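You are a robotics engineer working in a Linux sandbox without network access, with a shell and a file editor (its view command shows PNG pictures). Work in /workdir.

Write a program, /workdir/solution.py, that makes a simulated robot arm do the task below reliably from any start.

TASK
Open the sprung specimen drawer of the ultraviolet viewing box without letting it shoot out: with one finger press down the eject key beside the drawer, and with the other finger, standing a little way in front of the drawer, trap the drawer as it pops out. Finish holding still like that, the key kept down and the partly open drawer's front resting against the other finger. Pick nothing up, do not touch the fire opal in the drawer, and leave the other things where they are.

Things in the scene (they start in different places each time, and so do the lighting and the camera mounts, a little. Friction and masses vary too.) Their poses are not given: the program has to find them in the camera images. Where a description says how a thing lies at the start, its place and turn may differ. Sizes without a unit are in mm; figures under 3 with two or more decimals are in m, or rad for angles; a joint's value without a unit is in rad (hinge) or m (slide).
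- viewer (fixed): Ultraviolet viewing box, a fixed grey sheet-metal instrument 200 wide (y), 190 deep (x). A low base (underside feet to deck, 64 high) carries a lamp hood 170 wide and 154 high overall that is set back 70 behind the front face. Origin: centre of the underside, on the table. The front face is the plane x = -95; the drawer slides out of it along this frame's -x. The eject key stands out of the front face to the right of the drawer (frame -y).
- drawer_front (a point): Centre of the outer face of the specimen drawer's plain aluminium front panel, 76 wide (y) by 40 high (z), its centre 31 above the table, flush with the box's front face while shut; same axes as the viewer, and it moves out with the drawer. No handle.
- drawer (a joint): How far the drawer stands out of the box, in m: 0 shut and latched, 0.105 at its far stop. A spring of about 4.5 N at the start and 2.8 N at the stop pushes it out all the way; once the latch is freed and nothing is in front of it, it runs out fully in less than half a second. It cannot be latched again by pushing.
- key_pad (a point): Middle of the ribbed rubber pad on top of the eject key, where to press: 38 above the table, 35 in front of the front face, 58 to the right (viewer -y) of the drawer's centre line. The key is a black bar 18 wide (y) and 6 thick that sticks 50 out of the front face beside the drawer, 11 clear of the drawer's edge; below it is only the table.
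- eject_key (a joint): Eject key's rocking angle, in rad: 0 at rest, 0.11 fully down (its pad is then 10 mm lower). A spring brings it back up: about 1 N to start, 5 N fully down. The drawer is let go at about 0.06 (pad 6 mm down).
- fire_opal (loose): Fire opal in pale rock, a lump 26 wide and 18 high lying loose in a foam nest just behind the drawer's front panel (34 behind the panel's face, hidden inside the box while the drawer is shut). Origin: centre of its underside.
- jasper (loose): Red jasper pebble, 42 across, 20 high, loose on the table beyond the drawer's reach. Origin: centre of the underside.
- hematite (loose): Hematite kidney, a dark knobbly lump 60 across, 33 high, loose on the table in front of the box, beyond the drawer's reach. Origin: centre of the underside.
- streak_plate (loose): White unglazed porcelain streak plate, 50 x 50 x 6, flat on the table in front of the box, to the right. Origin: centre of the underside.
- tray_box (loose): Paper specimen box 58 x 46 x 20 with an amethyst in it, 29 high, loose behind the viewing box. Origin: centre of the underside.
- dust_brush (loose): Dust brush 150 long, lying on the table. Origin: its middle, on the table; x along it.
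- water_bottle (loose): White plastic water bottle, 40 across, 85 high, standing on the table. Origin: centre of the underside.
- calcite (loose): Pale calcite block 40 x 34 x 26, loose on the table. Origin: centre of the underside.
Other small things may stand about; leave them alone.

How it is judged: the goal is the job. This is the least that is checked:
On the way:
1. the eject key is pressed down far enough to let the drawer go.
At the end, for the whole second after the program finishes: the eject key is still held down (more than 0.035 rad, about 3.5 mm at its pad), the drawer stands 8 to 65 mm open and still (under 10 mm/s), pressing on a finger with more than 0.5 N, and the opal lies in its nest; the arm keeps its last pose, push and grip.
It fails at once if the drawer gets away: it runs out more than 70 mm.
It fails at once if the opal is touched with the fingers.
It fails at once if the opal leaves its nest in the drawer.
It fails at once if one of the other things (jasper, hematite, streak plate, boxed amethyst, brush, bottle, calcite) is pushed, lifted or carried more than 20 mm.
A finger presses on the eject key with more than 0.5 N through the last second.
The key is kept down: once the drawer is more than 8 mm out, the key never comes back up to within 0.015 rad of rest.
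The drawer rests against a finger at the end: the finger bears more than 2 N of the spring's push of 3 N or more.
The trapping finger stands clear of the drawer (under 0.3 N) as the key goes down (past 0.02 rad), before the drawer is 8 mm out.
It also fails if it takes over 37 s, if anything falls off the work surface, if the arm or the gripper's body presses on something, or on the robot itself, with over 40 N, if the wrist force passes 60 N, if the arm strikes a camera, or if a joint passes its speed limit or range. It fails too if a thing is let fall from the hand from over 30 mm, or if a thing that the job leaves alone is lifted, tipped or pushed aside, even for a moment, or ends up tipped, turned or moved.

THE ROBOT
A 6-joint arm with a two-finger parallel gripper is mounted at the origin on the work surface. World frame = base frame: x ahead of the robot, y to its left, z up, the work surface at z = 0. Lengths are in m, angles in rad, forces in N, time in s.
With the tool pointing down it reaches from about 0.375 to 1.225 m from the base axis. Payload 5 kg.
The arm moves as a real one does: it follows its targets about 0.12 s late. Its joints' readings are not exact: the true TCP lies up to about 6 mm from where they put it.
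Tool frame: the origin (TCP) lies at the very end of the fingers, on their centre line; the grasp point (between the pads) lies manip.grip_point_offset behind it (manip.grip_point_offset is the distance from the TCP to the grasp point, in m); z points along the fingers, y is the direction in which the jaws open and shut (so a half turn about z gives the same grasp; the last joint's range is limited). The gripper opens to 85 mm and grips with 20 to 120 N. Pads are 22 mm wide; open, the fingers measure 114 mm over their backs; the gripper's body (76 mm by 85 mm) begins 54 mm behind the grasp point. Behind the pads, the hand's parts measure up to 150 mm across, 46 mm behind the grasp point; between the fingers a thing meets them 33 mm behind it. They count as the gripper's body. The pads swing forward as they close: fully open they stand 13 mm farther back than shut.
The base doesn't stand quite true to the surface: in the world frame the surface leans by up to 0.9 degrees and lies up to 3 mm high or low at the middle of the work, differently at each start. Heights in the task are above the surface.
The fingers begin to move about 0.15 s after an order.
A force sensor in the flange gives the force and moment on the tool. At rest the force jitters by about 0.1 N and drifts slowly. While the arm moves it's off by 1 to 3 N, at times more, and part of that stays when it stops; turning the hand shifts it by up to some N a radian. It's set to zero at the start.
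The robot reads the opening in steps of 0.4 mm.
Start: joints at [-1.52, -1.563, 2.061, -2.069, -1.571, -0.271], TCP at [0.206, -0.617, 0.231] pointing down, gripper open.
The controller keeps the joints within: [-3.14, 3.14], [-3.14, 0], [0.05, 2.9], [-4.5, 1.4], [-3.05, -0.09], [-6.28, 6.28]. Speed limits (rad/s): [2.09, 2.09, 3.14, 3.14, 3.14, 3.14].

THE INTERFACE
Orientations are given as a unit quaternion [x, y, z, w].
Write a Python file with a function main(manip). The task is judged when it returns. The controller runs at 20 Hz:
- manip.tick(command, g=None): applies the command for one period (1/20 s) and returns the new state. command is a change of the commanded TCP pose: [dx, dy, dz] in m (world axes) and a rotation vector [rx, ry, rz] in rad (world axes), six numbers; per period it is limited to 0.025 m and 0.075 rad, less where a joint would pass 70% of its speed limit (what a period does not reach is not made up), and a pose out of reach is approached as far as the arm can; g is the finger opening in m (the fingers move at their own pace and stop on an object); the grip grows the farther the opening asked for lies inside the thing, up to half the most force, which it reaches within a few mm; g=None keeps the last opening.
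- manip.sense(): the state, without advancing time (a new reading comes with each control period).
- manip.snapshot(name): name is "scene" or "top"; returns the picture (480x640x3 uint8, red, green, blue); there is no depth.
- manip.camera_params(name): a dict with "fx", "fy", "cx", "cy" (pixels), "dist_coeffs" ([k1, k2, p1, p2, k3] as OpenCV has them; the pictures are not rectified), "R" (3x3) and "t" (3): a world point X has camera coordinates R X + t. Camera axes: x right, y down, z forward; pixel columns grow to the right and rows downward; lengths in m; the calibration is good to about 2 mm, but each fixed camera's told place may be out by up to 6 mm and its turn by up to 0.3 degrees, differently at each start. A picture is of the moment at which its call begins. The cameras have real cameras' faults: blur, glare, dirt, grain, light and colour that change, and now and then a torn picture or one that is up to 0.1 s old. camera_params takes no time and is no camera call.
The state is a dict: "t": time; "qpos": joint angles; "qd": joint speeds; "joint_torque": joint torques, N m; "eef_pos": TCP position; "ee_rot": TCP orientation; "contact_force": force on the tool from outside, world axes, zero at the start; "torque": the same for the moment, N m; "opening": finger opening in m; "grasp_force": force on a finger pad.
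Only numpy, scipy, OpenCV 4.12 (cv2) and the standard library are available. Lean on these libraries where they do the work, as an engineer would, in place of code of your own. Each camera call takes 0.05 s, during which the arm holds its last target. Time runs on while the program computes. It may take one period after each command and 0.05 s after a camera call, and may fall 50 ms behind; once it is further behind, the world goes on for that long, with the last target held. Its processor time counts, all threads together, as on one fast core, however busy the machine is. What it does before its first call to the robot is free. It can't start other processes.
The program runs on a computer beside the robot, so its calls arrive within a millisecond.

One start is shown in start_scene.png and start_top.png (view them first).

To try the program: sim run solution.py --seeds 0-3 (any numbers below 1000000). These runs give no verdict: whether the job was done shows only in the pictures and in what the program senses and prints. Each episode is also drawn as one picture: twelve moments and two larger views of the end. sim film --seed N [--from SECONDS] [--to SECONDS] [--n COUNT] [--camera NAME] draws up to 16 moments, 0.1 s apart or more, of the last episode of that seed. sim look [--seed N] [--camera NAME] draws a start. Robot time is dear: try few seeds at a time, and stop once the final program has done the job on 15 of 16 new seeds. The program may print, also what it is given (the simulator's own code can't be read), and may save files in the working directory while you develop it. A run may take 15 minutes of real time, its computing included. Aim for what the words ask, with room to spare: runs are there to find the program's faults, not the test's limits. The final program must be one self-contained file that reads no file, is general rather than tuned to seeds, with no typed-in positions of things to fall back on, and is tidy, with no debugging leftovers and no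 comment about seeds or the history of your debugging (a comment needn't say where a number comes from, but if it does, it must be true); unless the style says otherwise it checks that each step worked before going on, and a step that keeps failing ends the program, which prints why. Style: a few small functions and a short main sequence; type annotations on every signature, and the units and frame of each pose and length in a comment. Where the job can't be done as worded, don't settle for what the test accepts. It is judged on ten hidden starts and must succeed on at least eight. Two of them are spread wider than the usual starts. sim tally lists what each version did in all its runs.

View /workdir/start_scene.png

View /workdir/start_top.png

```bash
cd /workdir; ls -la; sim --help; sim run --help; sim look --help; sim film --help; nproc; python3 -c "import cv2,scipy;print(cv2.__version__,scipy.__version__)"
```

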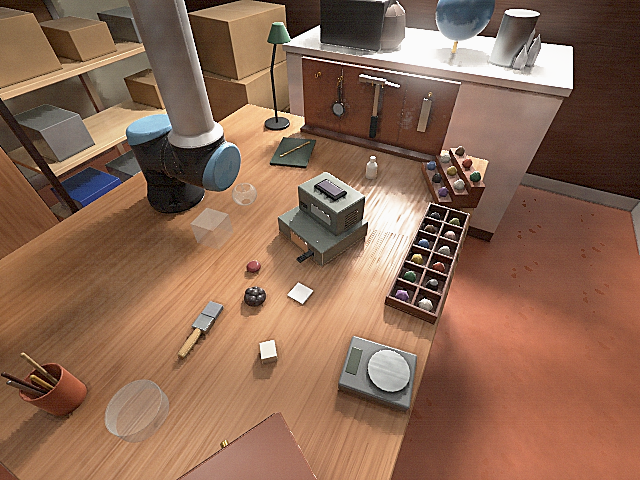

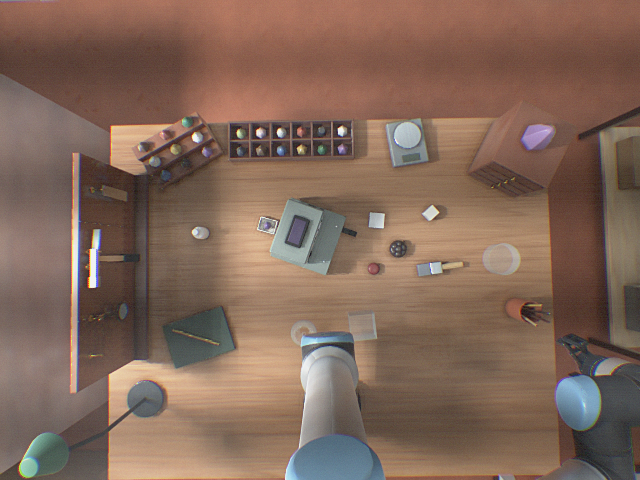

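```text
total 1076
drwxr-xr-x  3 agent agent   4096 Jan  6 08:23 .
drwxr-xr-x 23 root  root    4096 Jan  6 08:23 ..
drwxr-xr-x  2 agent agent   4096 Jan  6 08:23 pics
-rw-r--r--  1 agent agent 593690 Jan  1  1970 start_scene.png
-rw-r--r--  1 agent agent 493161 Jan  1  1970 start_top.png
usage: sim [-h] {run,look,film,tally} ...

positional arguments:
  {run,look,film,tally}

options:
  -h, --help            show this help message and exit
usage: sim run [-h] [--seeds SEEDS] [--film] program

positional arguments:
  program

options:
  -h, --help     show this help message and exit
  --seeds SEEDS
  --film
usage: sim look [-h] [--seed SEED] [--camera CAMERA]

options:
  -h, --help       show this help message and exit
  --seed SEED
  --camera CAMERA
usage: sim film [-h] [--seed SEED] [--from START] [--to STOP] [--n N]
                [--camera CAMERA]

options:
  -h, --help       show this help message and exit
  --seed SEED
  --from START
  --to STOP
  --n N
  --camera CAMERA
4
4.12.0 1.16.1
```

```bash
cd /workdir; mkdir -p data; cat > grab.py <<'E'
import numpy as np, pickle, time, os
def main(manip):
    d={'s':manip.sense()}
    for n in ('scene','top'):
        d[n]=[manip.snapshot(n) for _ in range(5)]
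        d[n+'_p']=manip.camera_params(n)
    k=len(os.listdir('data'))
    pickle.dump(d,open('data/%d_%d.pkl'%(k,int(time.time()*1000)%100000),'wb'))
    print(d['s'],d['scene_p'],d['top_p'],manip.grip_point_offset,[a for a in dir(manip) if a[0]!='_'])
E
time sim run grab.py --seeds 0-1; ls data pics; sim look --seed 2; sim tally
```

```text
seed 0: ran (1.8 s)
  peaks (forces smoothed over 0.04 s; joint_speed as a share of its limit): {'wrist_N': 0.03, 'joint_speed': 0.0}
  printed:
    {'t': 0.0, 'qpos': array([-1.52000124, -1.56330045,  2.06120211, -2.06879959, -1.57080036,
           -0.27100311]), 'qd': array([ 3.66214879e-04, -3.41445431e-04, -7.05733799e-04, -7.66201905e-04,
           -6.72863123e-04,  6.27710994e-05]), 'joint_torque': array([-2.71682008e-01, -4.12686276e+01, -4.17935117e+01, -4.14897396e+00,
           -5.69455805e-03,  2.58791524e-03]), 'eef_pos': array([ 0.20557356, -0.61665507,  0.23134507]), 'ee_rot': array([ 8.11256113e-01, -5.84690959e-01,  3.01863158e-05,  4.09121543e-05]), 'contact_force': array([0., 0., 0.]), 'torque': array([-8.94156686e-05, -1.25810702e-03,  7.61042023e-04]), 'grasp_force': 0.0, 'opening': 0.085272} {'fx': 329.51111111111106, 'fy': 329.51111111111106, 'cx': 319.5, 'cy': 239.5, 'dist_coeffs': array([-0.0091,  0.0116,  0.    ,  0.    ,  0.    ]), 'R': array([[ 0.89652197,  0.44298664,  0.00334698],
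           [ 0.31463642, -0.63141022, -0.70874894],
           [-0.31185299,  0.63646207, -0.70545286]]), 't': array([-0.50739134, -0.13159012,  1.16101961])} {'fx': 366.18, 'fy': 366.23, 'cx': 321.49, 'cy': 235.12, 'dist_coeffs': array([-0.03299,  0.0374 ,  0.00034, -0.00014, -0.01302]), 'R': array([[-0.00735248, -0.9999534 , -0.00625647],
           [-0.99688641,  0.00782085, -0.07846217],
           [ 0.07850744,  0.0056601 , -0.99689746]]), 't': array([0.00362384, 0.5744912 , 1.1680809 ])} 0.0187 ['MotionError', 'camera_params', 'grip_point_offset', 'sense', 'snapshot', 'tick']
seed 1: ran (1.8 s)
  peaks (forces smoothed over 0.04 s; joint_speed as a share of its limit): {'wrist_N': 0.03, 'joint_speed': 0.0}
  printed:
    {'t': 0.0, 'qpos': array([-1.51999971, -1.56329911,  2.06120011, -2.06880109, -1.57079991,
           -0.2709992 ]), 'qd': array([-3.23343891e-05,  2.81861469e-04, -5.82125683e-04, -5.82467943e-04,
            9.14833672e-04,  6.44146038e-04]), 'joint_torque': array([ 5.49950043e-01, -4.19179598e+01, -4.15989541e+01, -4.13027235e+00,
            2.78858529e-02,  6.39561515e-03]), 'eef_pos': array([ 0.20557471, -0.61665638,  0.23134565]), 'ee_rot': array([ 8.11255416e-01, -5.84691925e-01,  3.10340912e-05,  4.16133199e-05]), 'contact_force': array([0., 0., 0.]), 'torque': array([0.01458218, 0.00972089, 0.00549472]), 'grasp_force': 0.0, 'opening': 0.085272} {'fx': 329.51111111111106, 'fy': 329.51111111111106, 'cx': 319.5, 'cy': 239.5, 'dist_coeffs': array([-0.0091,  0.0116,  0.    ,  0.    ,  0.    ]), 'R': array([[ 0.90049105,  0.43484801, -0.00480339],
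           [ 0.28971464, -0.60811045, -0.73909885],
           [-0.32431665,  0.66416029, -0.67357986]]), 't': array([-0.51355343, -0.11544303,  1.15203153])} {'fx': 366.18, 'fy': 366.23, 'cx': 321.49, 'cy': 235.12, 'dist_coeffs': array([-0.03299,  0.0374 ,  0.00034, -0.00014, -0.01302]), 'R': array([[-2.01509357e-02, -9.99795891e-01, -1.45494816e-03],
           [-9.96904503e-01,  2.02032318e-02, -7.59818472e-02],
           [ 7.59957333e-02, -8.06609395e-05, -9.97108140e-01]]), 't': array([0.02562805, 0.57009022, 1.18914134])} 0.0187 ['MotionError', 'camera_params', 'grip_point_offset', 'sense', 'snapshot', 'tick']
2 run
data:
0_75715.pkl
1_75728.pkl

pics:
picture: /workdir/pics/look_1.png
version 1, grab.py: 2 runs, on seeds 0-1; peak wrist force 0 N, highest fall 0 mm, largest shift of a thing to be left alone 0 mm
The program as it stands hasn't run.

real	0m7.039s
user	0m0.028s
sys	0m0.008s
```

```bash
cd /workdir; sim run grab.py --seeds 2-9 >/dev/null; ls data; cat > crop.py <<'E'
import pickle,glob,cv2,numpy as np
fs=sorted(glob.glob('data/*.pkl'),key=lambda f:int(f[5:].split('_')[0]))
for n in ('scene','top'):
    ims=[np.median(pickle.load(open(f,'rb'))[n],0).astype(np.uint8) for f in fs]
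    ims=[i[100:380,180:480] for i in ims]
    cv2.imwrite('all_%s.png'%n,np.vstack([np.hstack(ims[:5]),np.hstack(ims[5:10])])[...,::-1])
d=pickle.load(open(fs[0],'rb'))
a=np.median(d['scene'],0).astype(np.uint8)[160:290,260:390];b=np.median(d['top'],0).astype(np.uint8)[170:300,250:380]
cv2.imwrite('z.png',cv2.resize(np.hstack([a,b]),None,fx=6,fy=6,interpolation=cv2.INTER_CUBIC)[...,::-1])
E
python3 crop.py
```

View /workdir/all_scene.png

View /workdir/all_top.png

View /workdir/z.png

```text
0_75715.pkl
1_75728.pkl
2_94605.pkl
3_96101.pkl
4_96232.pkl
5_96236.pkl
6_2640.pkl
7_3718.pkl
8_4038.pkl
9_4095.pkl
```

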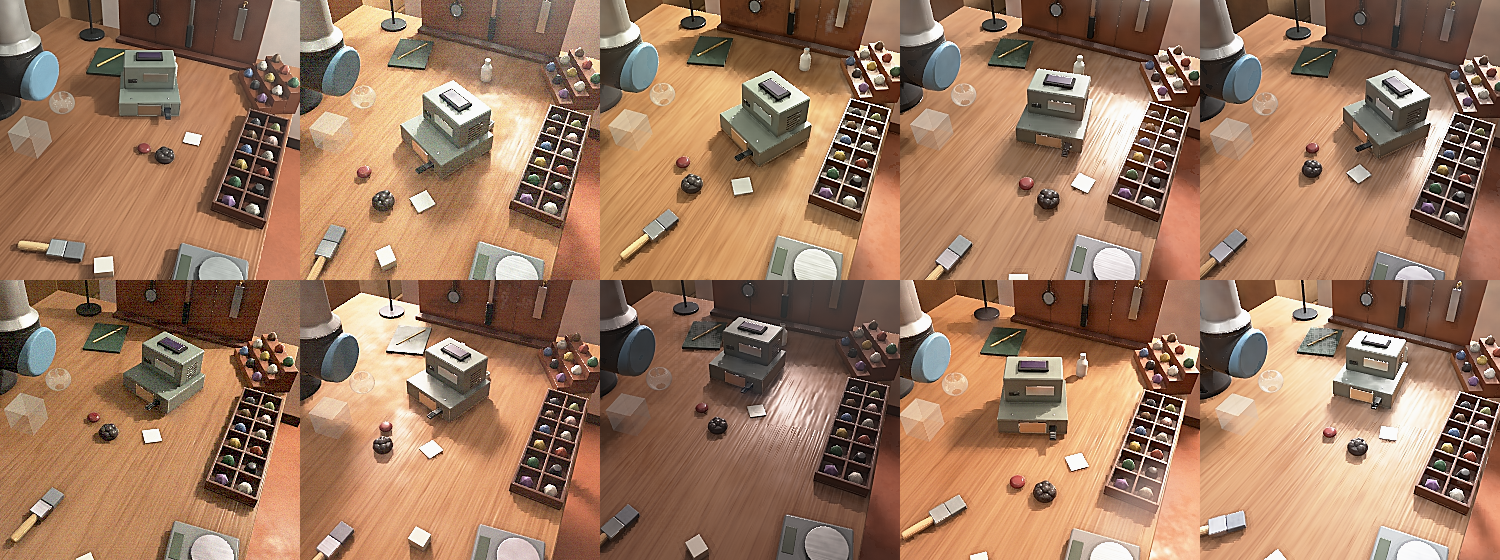

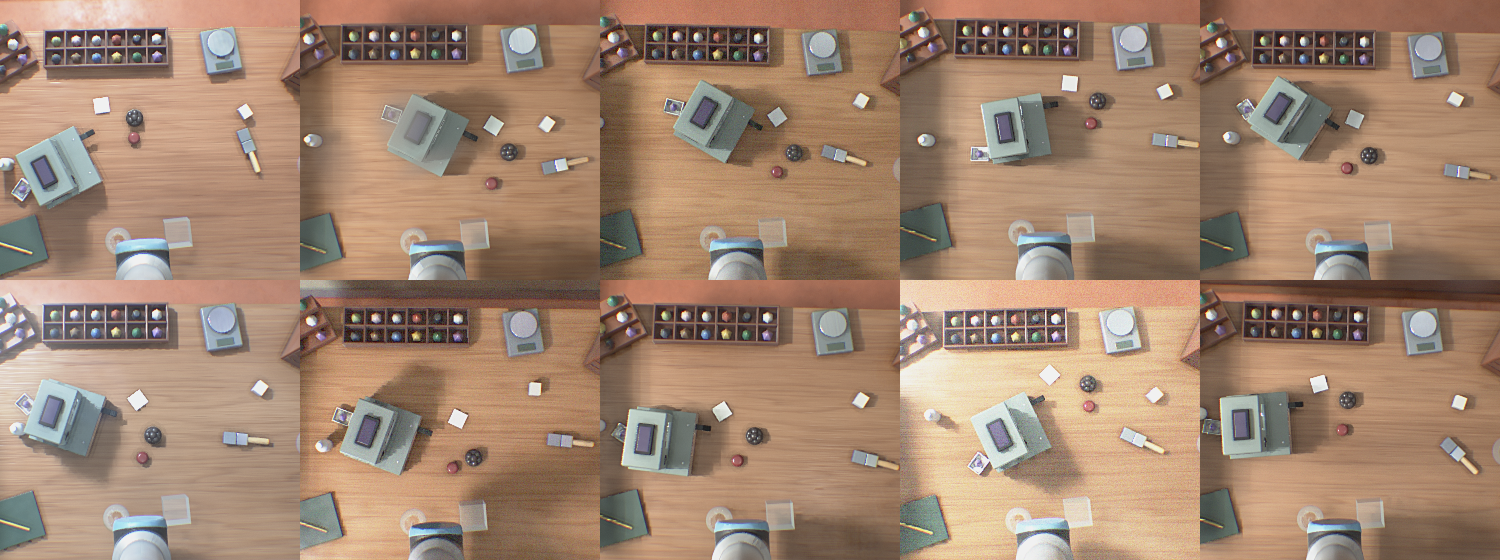

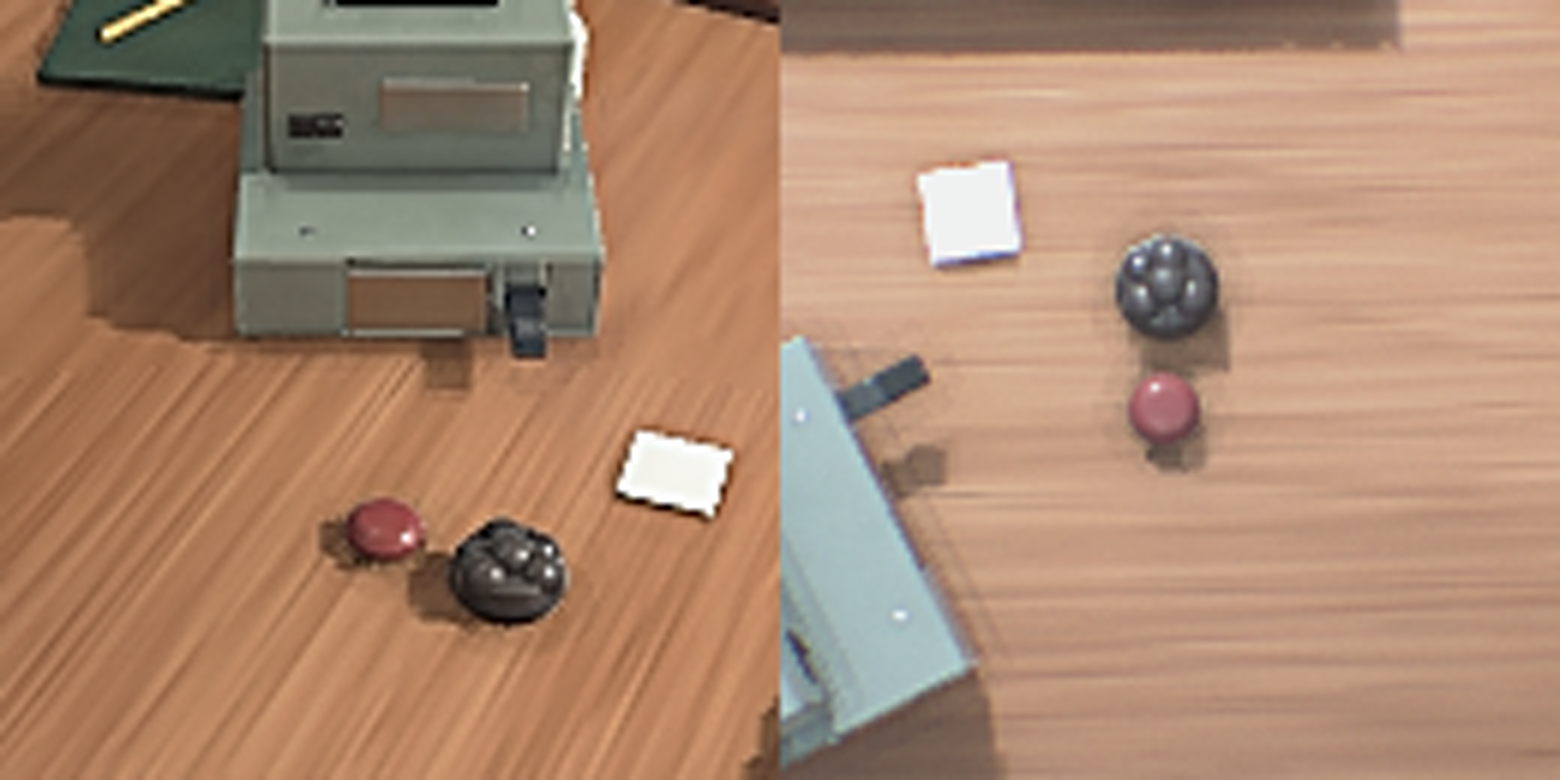

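```bash
cd /workdir; cat > vis.py <<'E'
import cv2, numpy as np
from scipy.optimize import minimize
from scipy.ndimage import map_coordinates
from scipy.spatial.transform import Rotation
BASE=np.array([[-.095,-.1,.004],[.095,.1,.064]])
HOOD=np.array([[-.025,-.085,.064],[.095,.085,.154]])
KEY=np.array([[-.145,-.067,.031],[-.095,-.049,.037]])
PANEL=np.array([[-.0951,-.038,.011],[-.0951,.038,.051]])
def project(cam,P):
    q=P@cam['R'].T+cam['t']; u=q[...,:2]/q[...,2:]
    r2=(u*u).sum(-1,keepdims=True); k1,k2,_,_,k3=cam['dist_coeffs']
    return u*(1+r2*(k1+r2*(k2+r2*k3)))*[cam['fx'],cam['fy']]+[cam['cx'],cam['cy']]
def place(pose,P):
    return Rotation.from_euler('z',pose[2]).apply(P)+[pose[0],pose[1],0]
def outline(step):
    pts=[];dirs=[]
    for box in (BASE,HOOD,KEY,PANEL):
        for ax in range(3):
            L=box[1,ax]-box[0,ax]
            if L<.015: continue
            n=max(2,round(L/step)); 
            for c in {tuple(box[0,k] if k==ax else box[(i>>k)&1,k] for k in range(3)) for i in range(8)}:
                d=np.eye(3)[ax]
                pts.append(c+np.outer((np.arange(n)+.5)/n*L,d));dirs.append(np.tile(d,(n,1)))
    return np.vstack(pts),np.vstack(dirs)
def visible(cam,pose,P):
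    eye=Rotation.from_euler('z',-pose[2]).apply(-cam['R'].T@cam['t']-[pose[0],pose[1],0])
    ok=np.ones(len(P),bool)
    for box in (BASE,HOOD):
        t=((box+[[.0005],[-.0005]])[:,None]-P)/(eye-P)
        ok&=np.maximum(t.min(0).max(1),0)>t.max(0).min(1)
    return ok
def edge_field(img):
    im=cv2.GaussianBlur(np.log(img.astype(np.float32)+20),(0,0),.7)
    im=im+2*(im-im.mean(2,keepdims=True))
    g=cv2.Sobel(im,cv2.CV_32F,1,0)/8+1j*cv2.Sobel(im,cv2.CV_32F,0,1)/8
    e=(g*g).mean(2); m=np.sqrt(np.abs(e))+1e-6
    e=e/m/(m+.06)
    return np.dstack([e.real,e.imag]).astype(np.float32)
def score(cam,field,pose,P,D,shifts=np.zeros((1,3))):
    W=place(pose,P); d=project(cam,place(pose,P+.001*D))-project(cam,W)
    n=-(d[:,0]+1j*d[:,1])**2; w=np.sqrt(np.abs(n)); n=n/np.abs(n)*w/w.sum()
    uv=project(cam,W+shifts[:,None]).astype(np.float32)
    f=cv2.remap(field,uv,None,cv2.INTER_LINEAR)
    return f[...,0]@n.real+f[...,1]@n.imag
def candidates(cam,img,k=4):
    gx,gy=np.mgrid[.25:1.1:.005,-.6:.6:.005]
    G=np.dstack([gx,gy,np.full_like(gx,.09)])
    im=cv2.remap(img.astype(np.float32),project(cam,G).astype(np.float32),None,cv2.INTER_LINEAR)+10
    c=np.log(im[...,1]/im[...,0])
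    s=cv2.blur(c,(33,33))-.5*cv2.blur(c,(61,61))
    pk=np.argwhere(s==cv2.dilate(s,np.ones((25,25))))
    pk=pk[np.argsort(-s[tuple(pk.T)])[:k]]
    return G[tuple(pk.T)][:,:2],s[tuple(pk.T)]
def locate(cams,imgs):
    F=[edge_field(i) for i in imgs]; C=[cv2.GaussianBlur(f,(0,0),1.5) for f in F]
    P,D=outline(.02)
    sh=np.mgrid[-.036:.037:.006,-.036:.037:.006,0:1].reshape(3,-1).T
    res=[]
    cs,ss=candidates(cams[0],imgs[0])
    for c in cs:
        for yaw in np.radians(np.arange(0,360,5)):
            pose=np.r_[c,yaw]; s=0
            for cam,f in zip(cams,C):
                v=visible(cam,pose,P); s=s+score(cam,f,pose,P[v],D[v],sh)
            res.append((s.max(),*(pose+sh[s.argmax()])))
    res=np.array(sorted(res,reverse=True))
    far=(np.abs(np.angle(np.exp(1j*(res[:,3]-res[0,3]))))>.3)|(np.linalg.norm(res[:,1:3]-res[0,1:3],axis=1)>.05)
    P,D=outline(.004); out=[]
    for cam,f,c in zip(cams,F,C):
        p=res[0,1:]; v=visible(cam,p,P)
        for fld in (c,f):
            r=minimize(lambda q:-score(cam,fld,q,P[v],D[v])[0],p,method='Nelder-Mead',options=dict(initial_simplex=p+np.vstack([np.zeros(3),np.diag([.004,.004,.03])]),xatol=2e-4,fatol=1e-4));p=r.x
        out.append(np.r_[p,-r.fun])
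    return res[0],res[far][0],out,cs,ss
if __name__=='__main__':
    import pickle,glob,time
    cv2.setNumThreads(1)
    fs=sorted(glob.glob('data/*.pkl'),key=lambda f:int(f[5:].split('_')[0]));T=[[],[]]
    np.set_printoptions(precision=4,suppress=True)
    for f in fs:
        d=pickle.load(open(f,'rb'));N=('top','scene');t=time.process_time()
        cams=[d[n+'_p'] for n in N];imgs=[np.median(d[n],0) for n in N]
        b,s,out,cs,ss=locate(cams,imgs)
        print(f,b,s[0].round(3),out[0],out[1]-np.r_[out[0][:3],0],(cs[0]-b[1:3]),ss,round(time.process_time()-t,2))
        for k in range(2):
            P,D=outline(.006);p=out[k][:3];v=visible(cams[k],p,P)
            c=project(cams[k],place(p,np.array([[-.02,0,.06]])))[0].astype(int)-55
            im=cv2.resize(imgs[k][c[1]:c[1]+110,c[0]:c[0]+110].astype(np.uint8),None,fx=4,fy=4,interpolation=cv2.INTER_CUBIC)
            for u in (project(cams[k],place(p,P[v]))-c+.5)*4: cv2.circle(im,tuple(u.astype(int)),1,(255,0,0),-1)
            T[k].append(im)
    for k in range(2): cv2.imwrite('fit%d.png'%k,np.vstack([np.hstack(T[k][:4]),np.hstack(T[k][4:8])])[...,::-1])
E
OMP_NUM_THREADS=1 python3 vis.py
```

View /workdir/fit0.png

View /workdir/fit1.png

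```text
data/0_75715.pkl [0.7932 0.476  0.269  2.0071] 0.629 [0.4723 0.2745 2.0236 0.5571] [ 0.0088 -0.0151 -0.0069  0.592 ] [-0.006  0.006] [ 0.1196  0.0917  0.058  -0.0204] 1.1
data/1_75728.pkl [0.613  0.563  0.046  1.1345] 0.406 [0.5729 0.0408 1.1068 0.5023] [-0.0106  0.0072 -0.0004  0.5337] [-0.313  0.364] [ 0.0941  0.0862  0.0488 -0.0593] 1.11
data/2_94605.pkl [0.745  0.615  0.09   1.0472] 0.499 [0.6171 0.09   1.0768 0.5749] [-0.0088  0.0053 -0.0007  0.5722] [-0.365  0.315] [ 0.1001  0.098   0.0381 -0.0585] 1.13
data/3_96101.pkl [0.7949 0.57   0.104  1.7453] 0.655 [0.5725 0.1031 1.7688 0.5543] [-0.0019  0.0032  0.0137  0.5686] [0.    0.006] [ 0.1001  0.0885  0.0364 -0.0556] 1.19
data/4_96232.pkl [0.721  0.623  0.19   1.0472] 0.479 [0.6282 0.1854 1.0081 0.5291] [-0.0044  0.0084 -0.0019  0.5408] [0.012 0.   ] [ 0.0919  0.0819  0.0319 -0.0701] 1.11
data/5_96236.pkl [0.719  0.561  0.24   1.2217] 0.482 [0.5594 0.2411 1.237  0.494 ] [-0.0022 -0.002   0.0101  0.5247] [-0.311  0.165] [0.1292 0.1111 0.0642 0.0055] 1.07
data/6_2640.pkl [0.758  0.51   0.184  1.2217] 0.541 [0.5083 0.1844 1.2391 0.6058] [ 0.0004  0.0111 -0.0069  0.5368] [0.    0.006] [0.0888 0.06   0.0199 0.0167] 1.15
data/7_3718.pkl [0.7777 0.48   0.273  1.4835] 0.516 [0.4762 0.2709 1.491  0.5684] [-0.0007  0.0101 -0.0067  0.5411] [ 0.    -0.018] [ 0.0932  0.06    0.049  -0.0644] 1.1
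data/8_4038.pkl [0.6914 0.519  0.105  2.0071] 0.572 [0.5284 0.1069 1.9883 0.5387] [-0.0123  0.0033  0.0067  0.5981] [-0.269  0.305] [ 0.1012  0.0722  0.0245 -0.0068] 1.07
data/9_4095.pkl [0.8295 0.536  0.254  1.6581] 0.618 [0.5308 0.2566 1.6742 0.6008] [ 0.008  -0.0049 -0.0033  0.5968] [-0.006  0.006] [ 0.0941  0.081   0.0429 -0.055 ] 1.1
```

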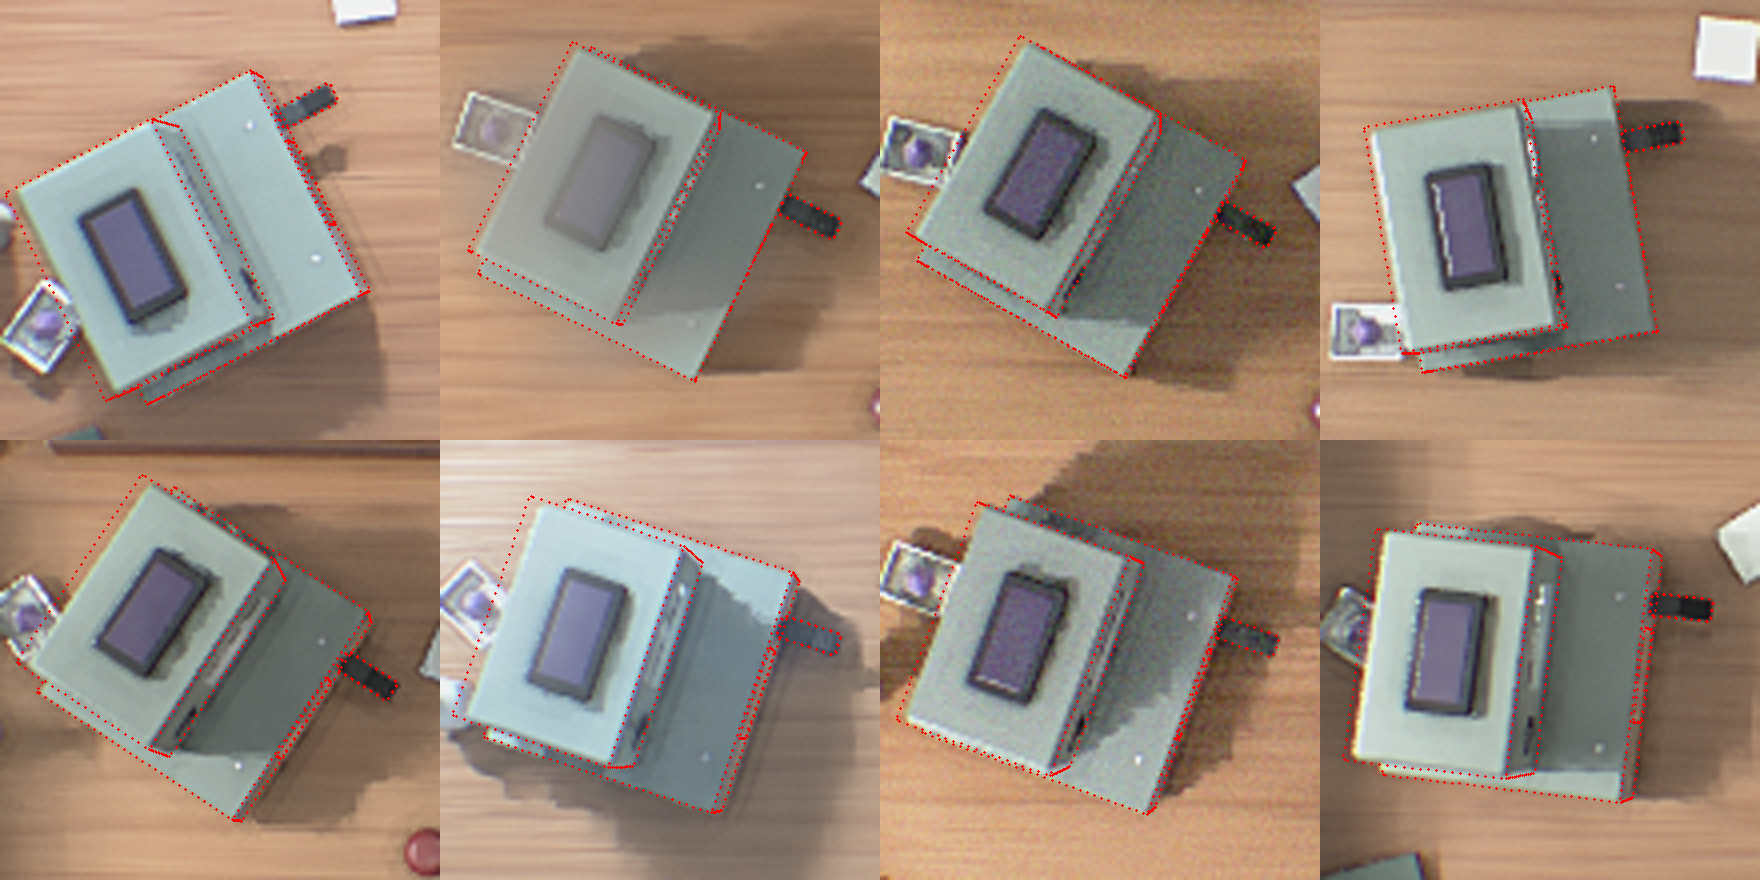

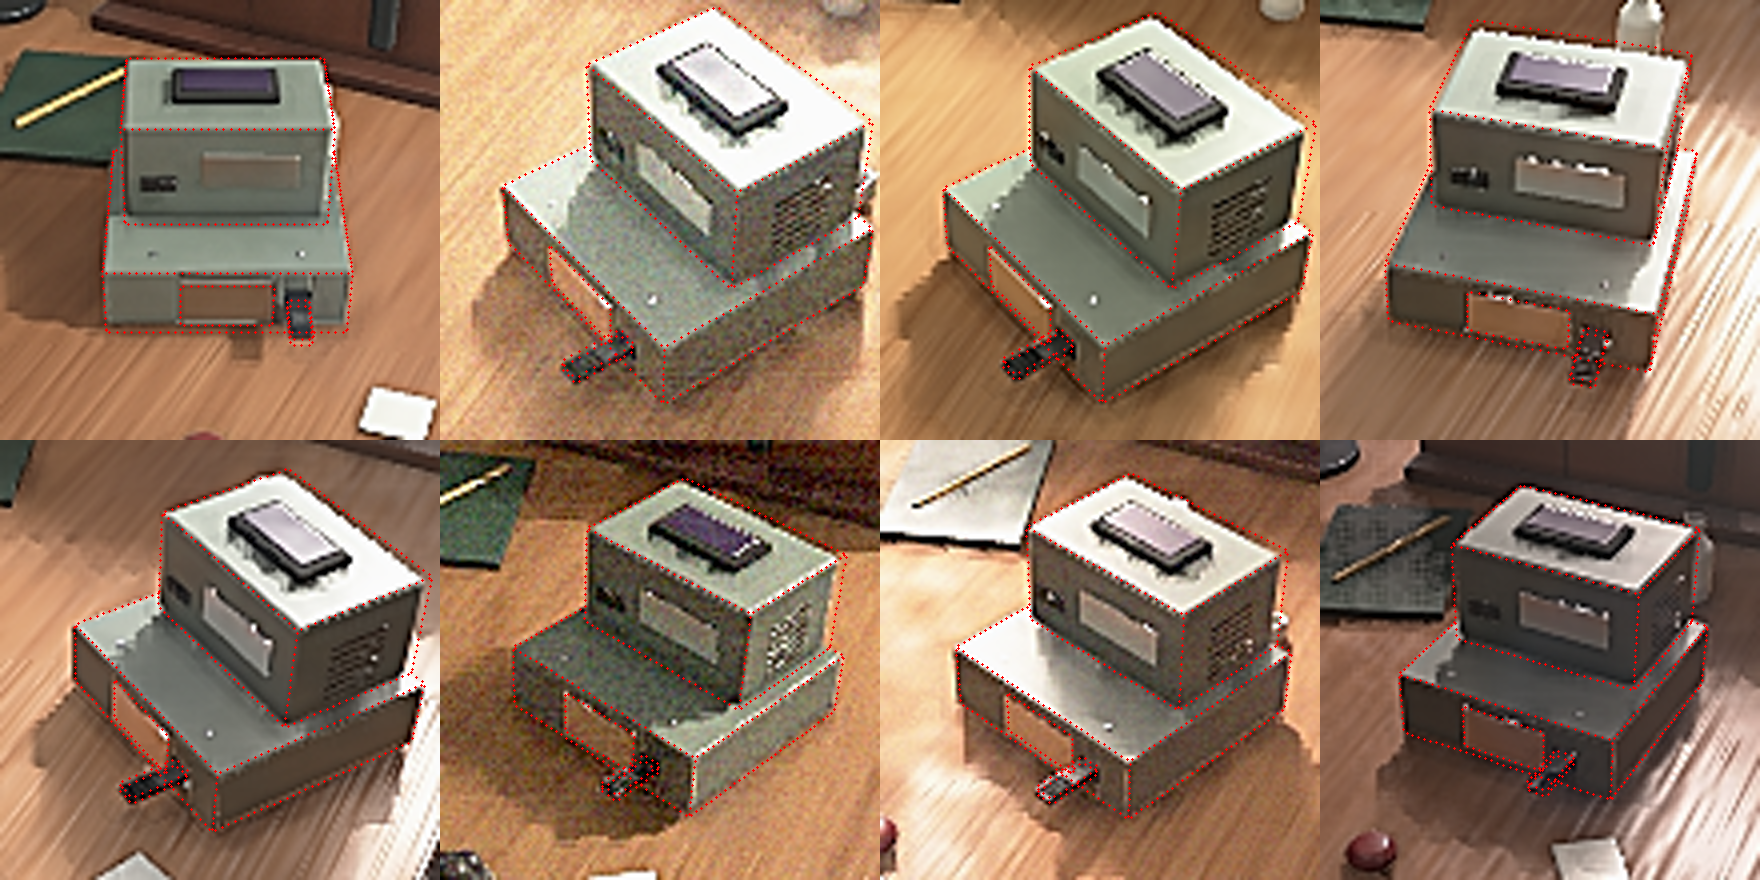

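```bash
cd /workdir; cat > dims.py <<'E'
import vis,pickle,glob,numpy as np
from vis import *
S=[]
for f in glob.glob('data/*.pkl'):
    d=pickle.load(open(f,'rb'));N=('top','scene')
    cams=[d[n+'_p'] for n in N];imgs=[np.median(d[n],0) for n in N]
    out=locate(cams,imgs)[2]
    S+=[(cams[k],edge_field(imgs[k]),out[k][:3]) for k in range(2)]
def rect(x0,x1,w,z):
    t=np.linspace(.05,.95,12)
    P=np.vstack([np.c_[x0+t*(x1-x0),0*t+s*w,0*t+z] for s in(-1,1)]+[np.c_[0*t+x,(2*t-1)*w,0*t+z] for x in (x0,x1)])
    return P,np.repeat(np.eye(3)[:2],24,0)
for x0 in ([-.025,.09,.085,.154],[.008,.058,.043,.158],[.005,.06,.047,.165]):
    r=minimize(lambda q:-np.mean([score(c,f,p,*rect(*q))[0] for c,f,p in S]),x0,method='Nelder-Mead',options=dict(initial_simplex=x0+np.vstack([np.zeros(4),.003*np.eye(4)])));print(r.x,r.fun)
E
OMP_NUM_THREADS=1 python3 dims.py
```

```text
[-0.02180025  0.0875272   0.0832118   0.15235917] -0.7027389114619217
[0.00776734 0.05292314 0.04533716 0.16415394] -0.6158088645773006
[0.0073206  0.05302122 0.04529001 0.16389626] -0.6165483305257202
```

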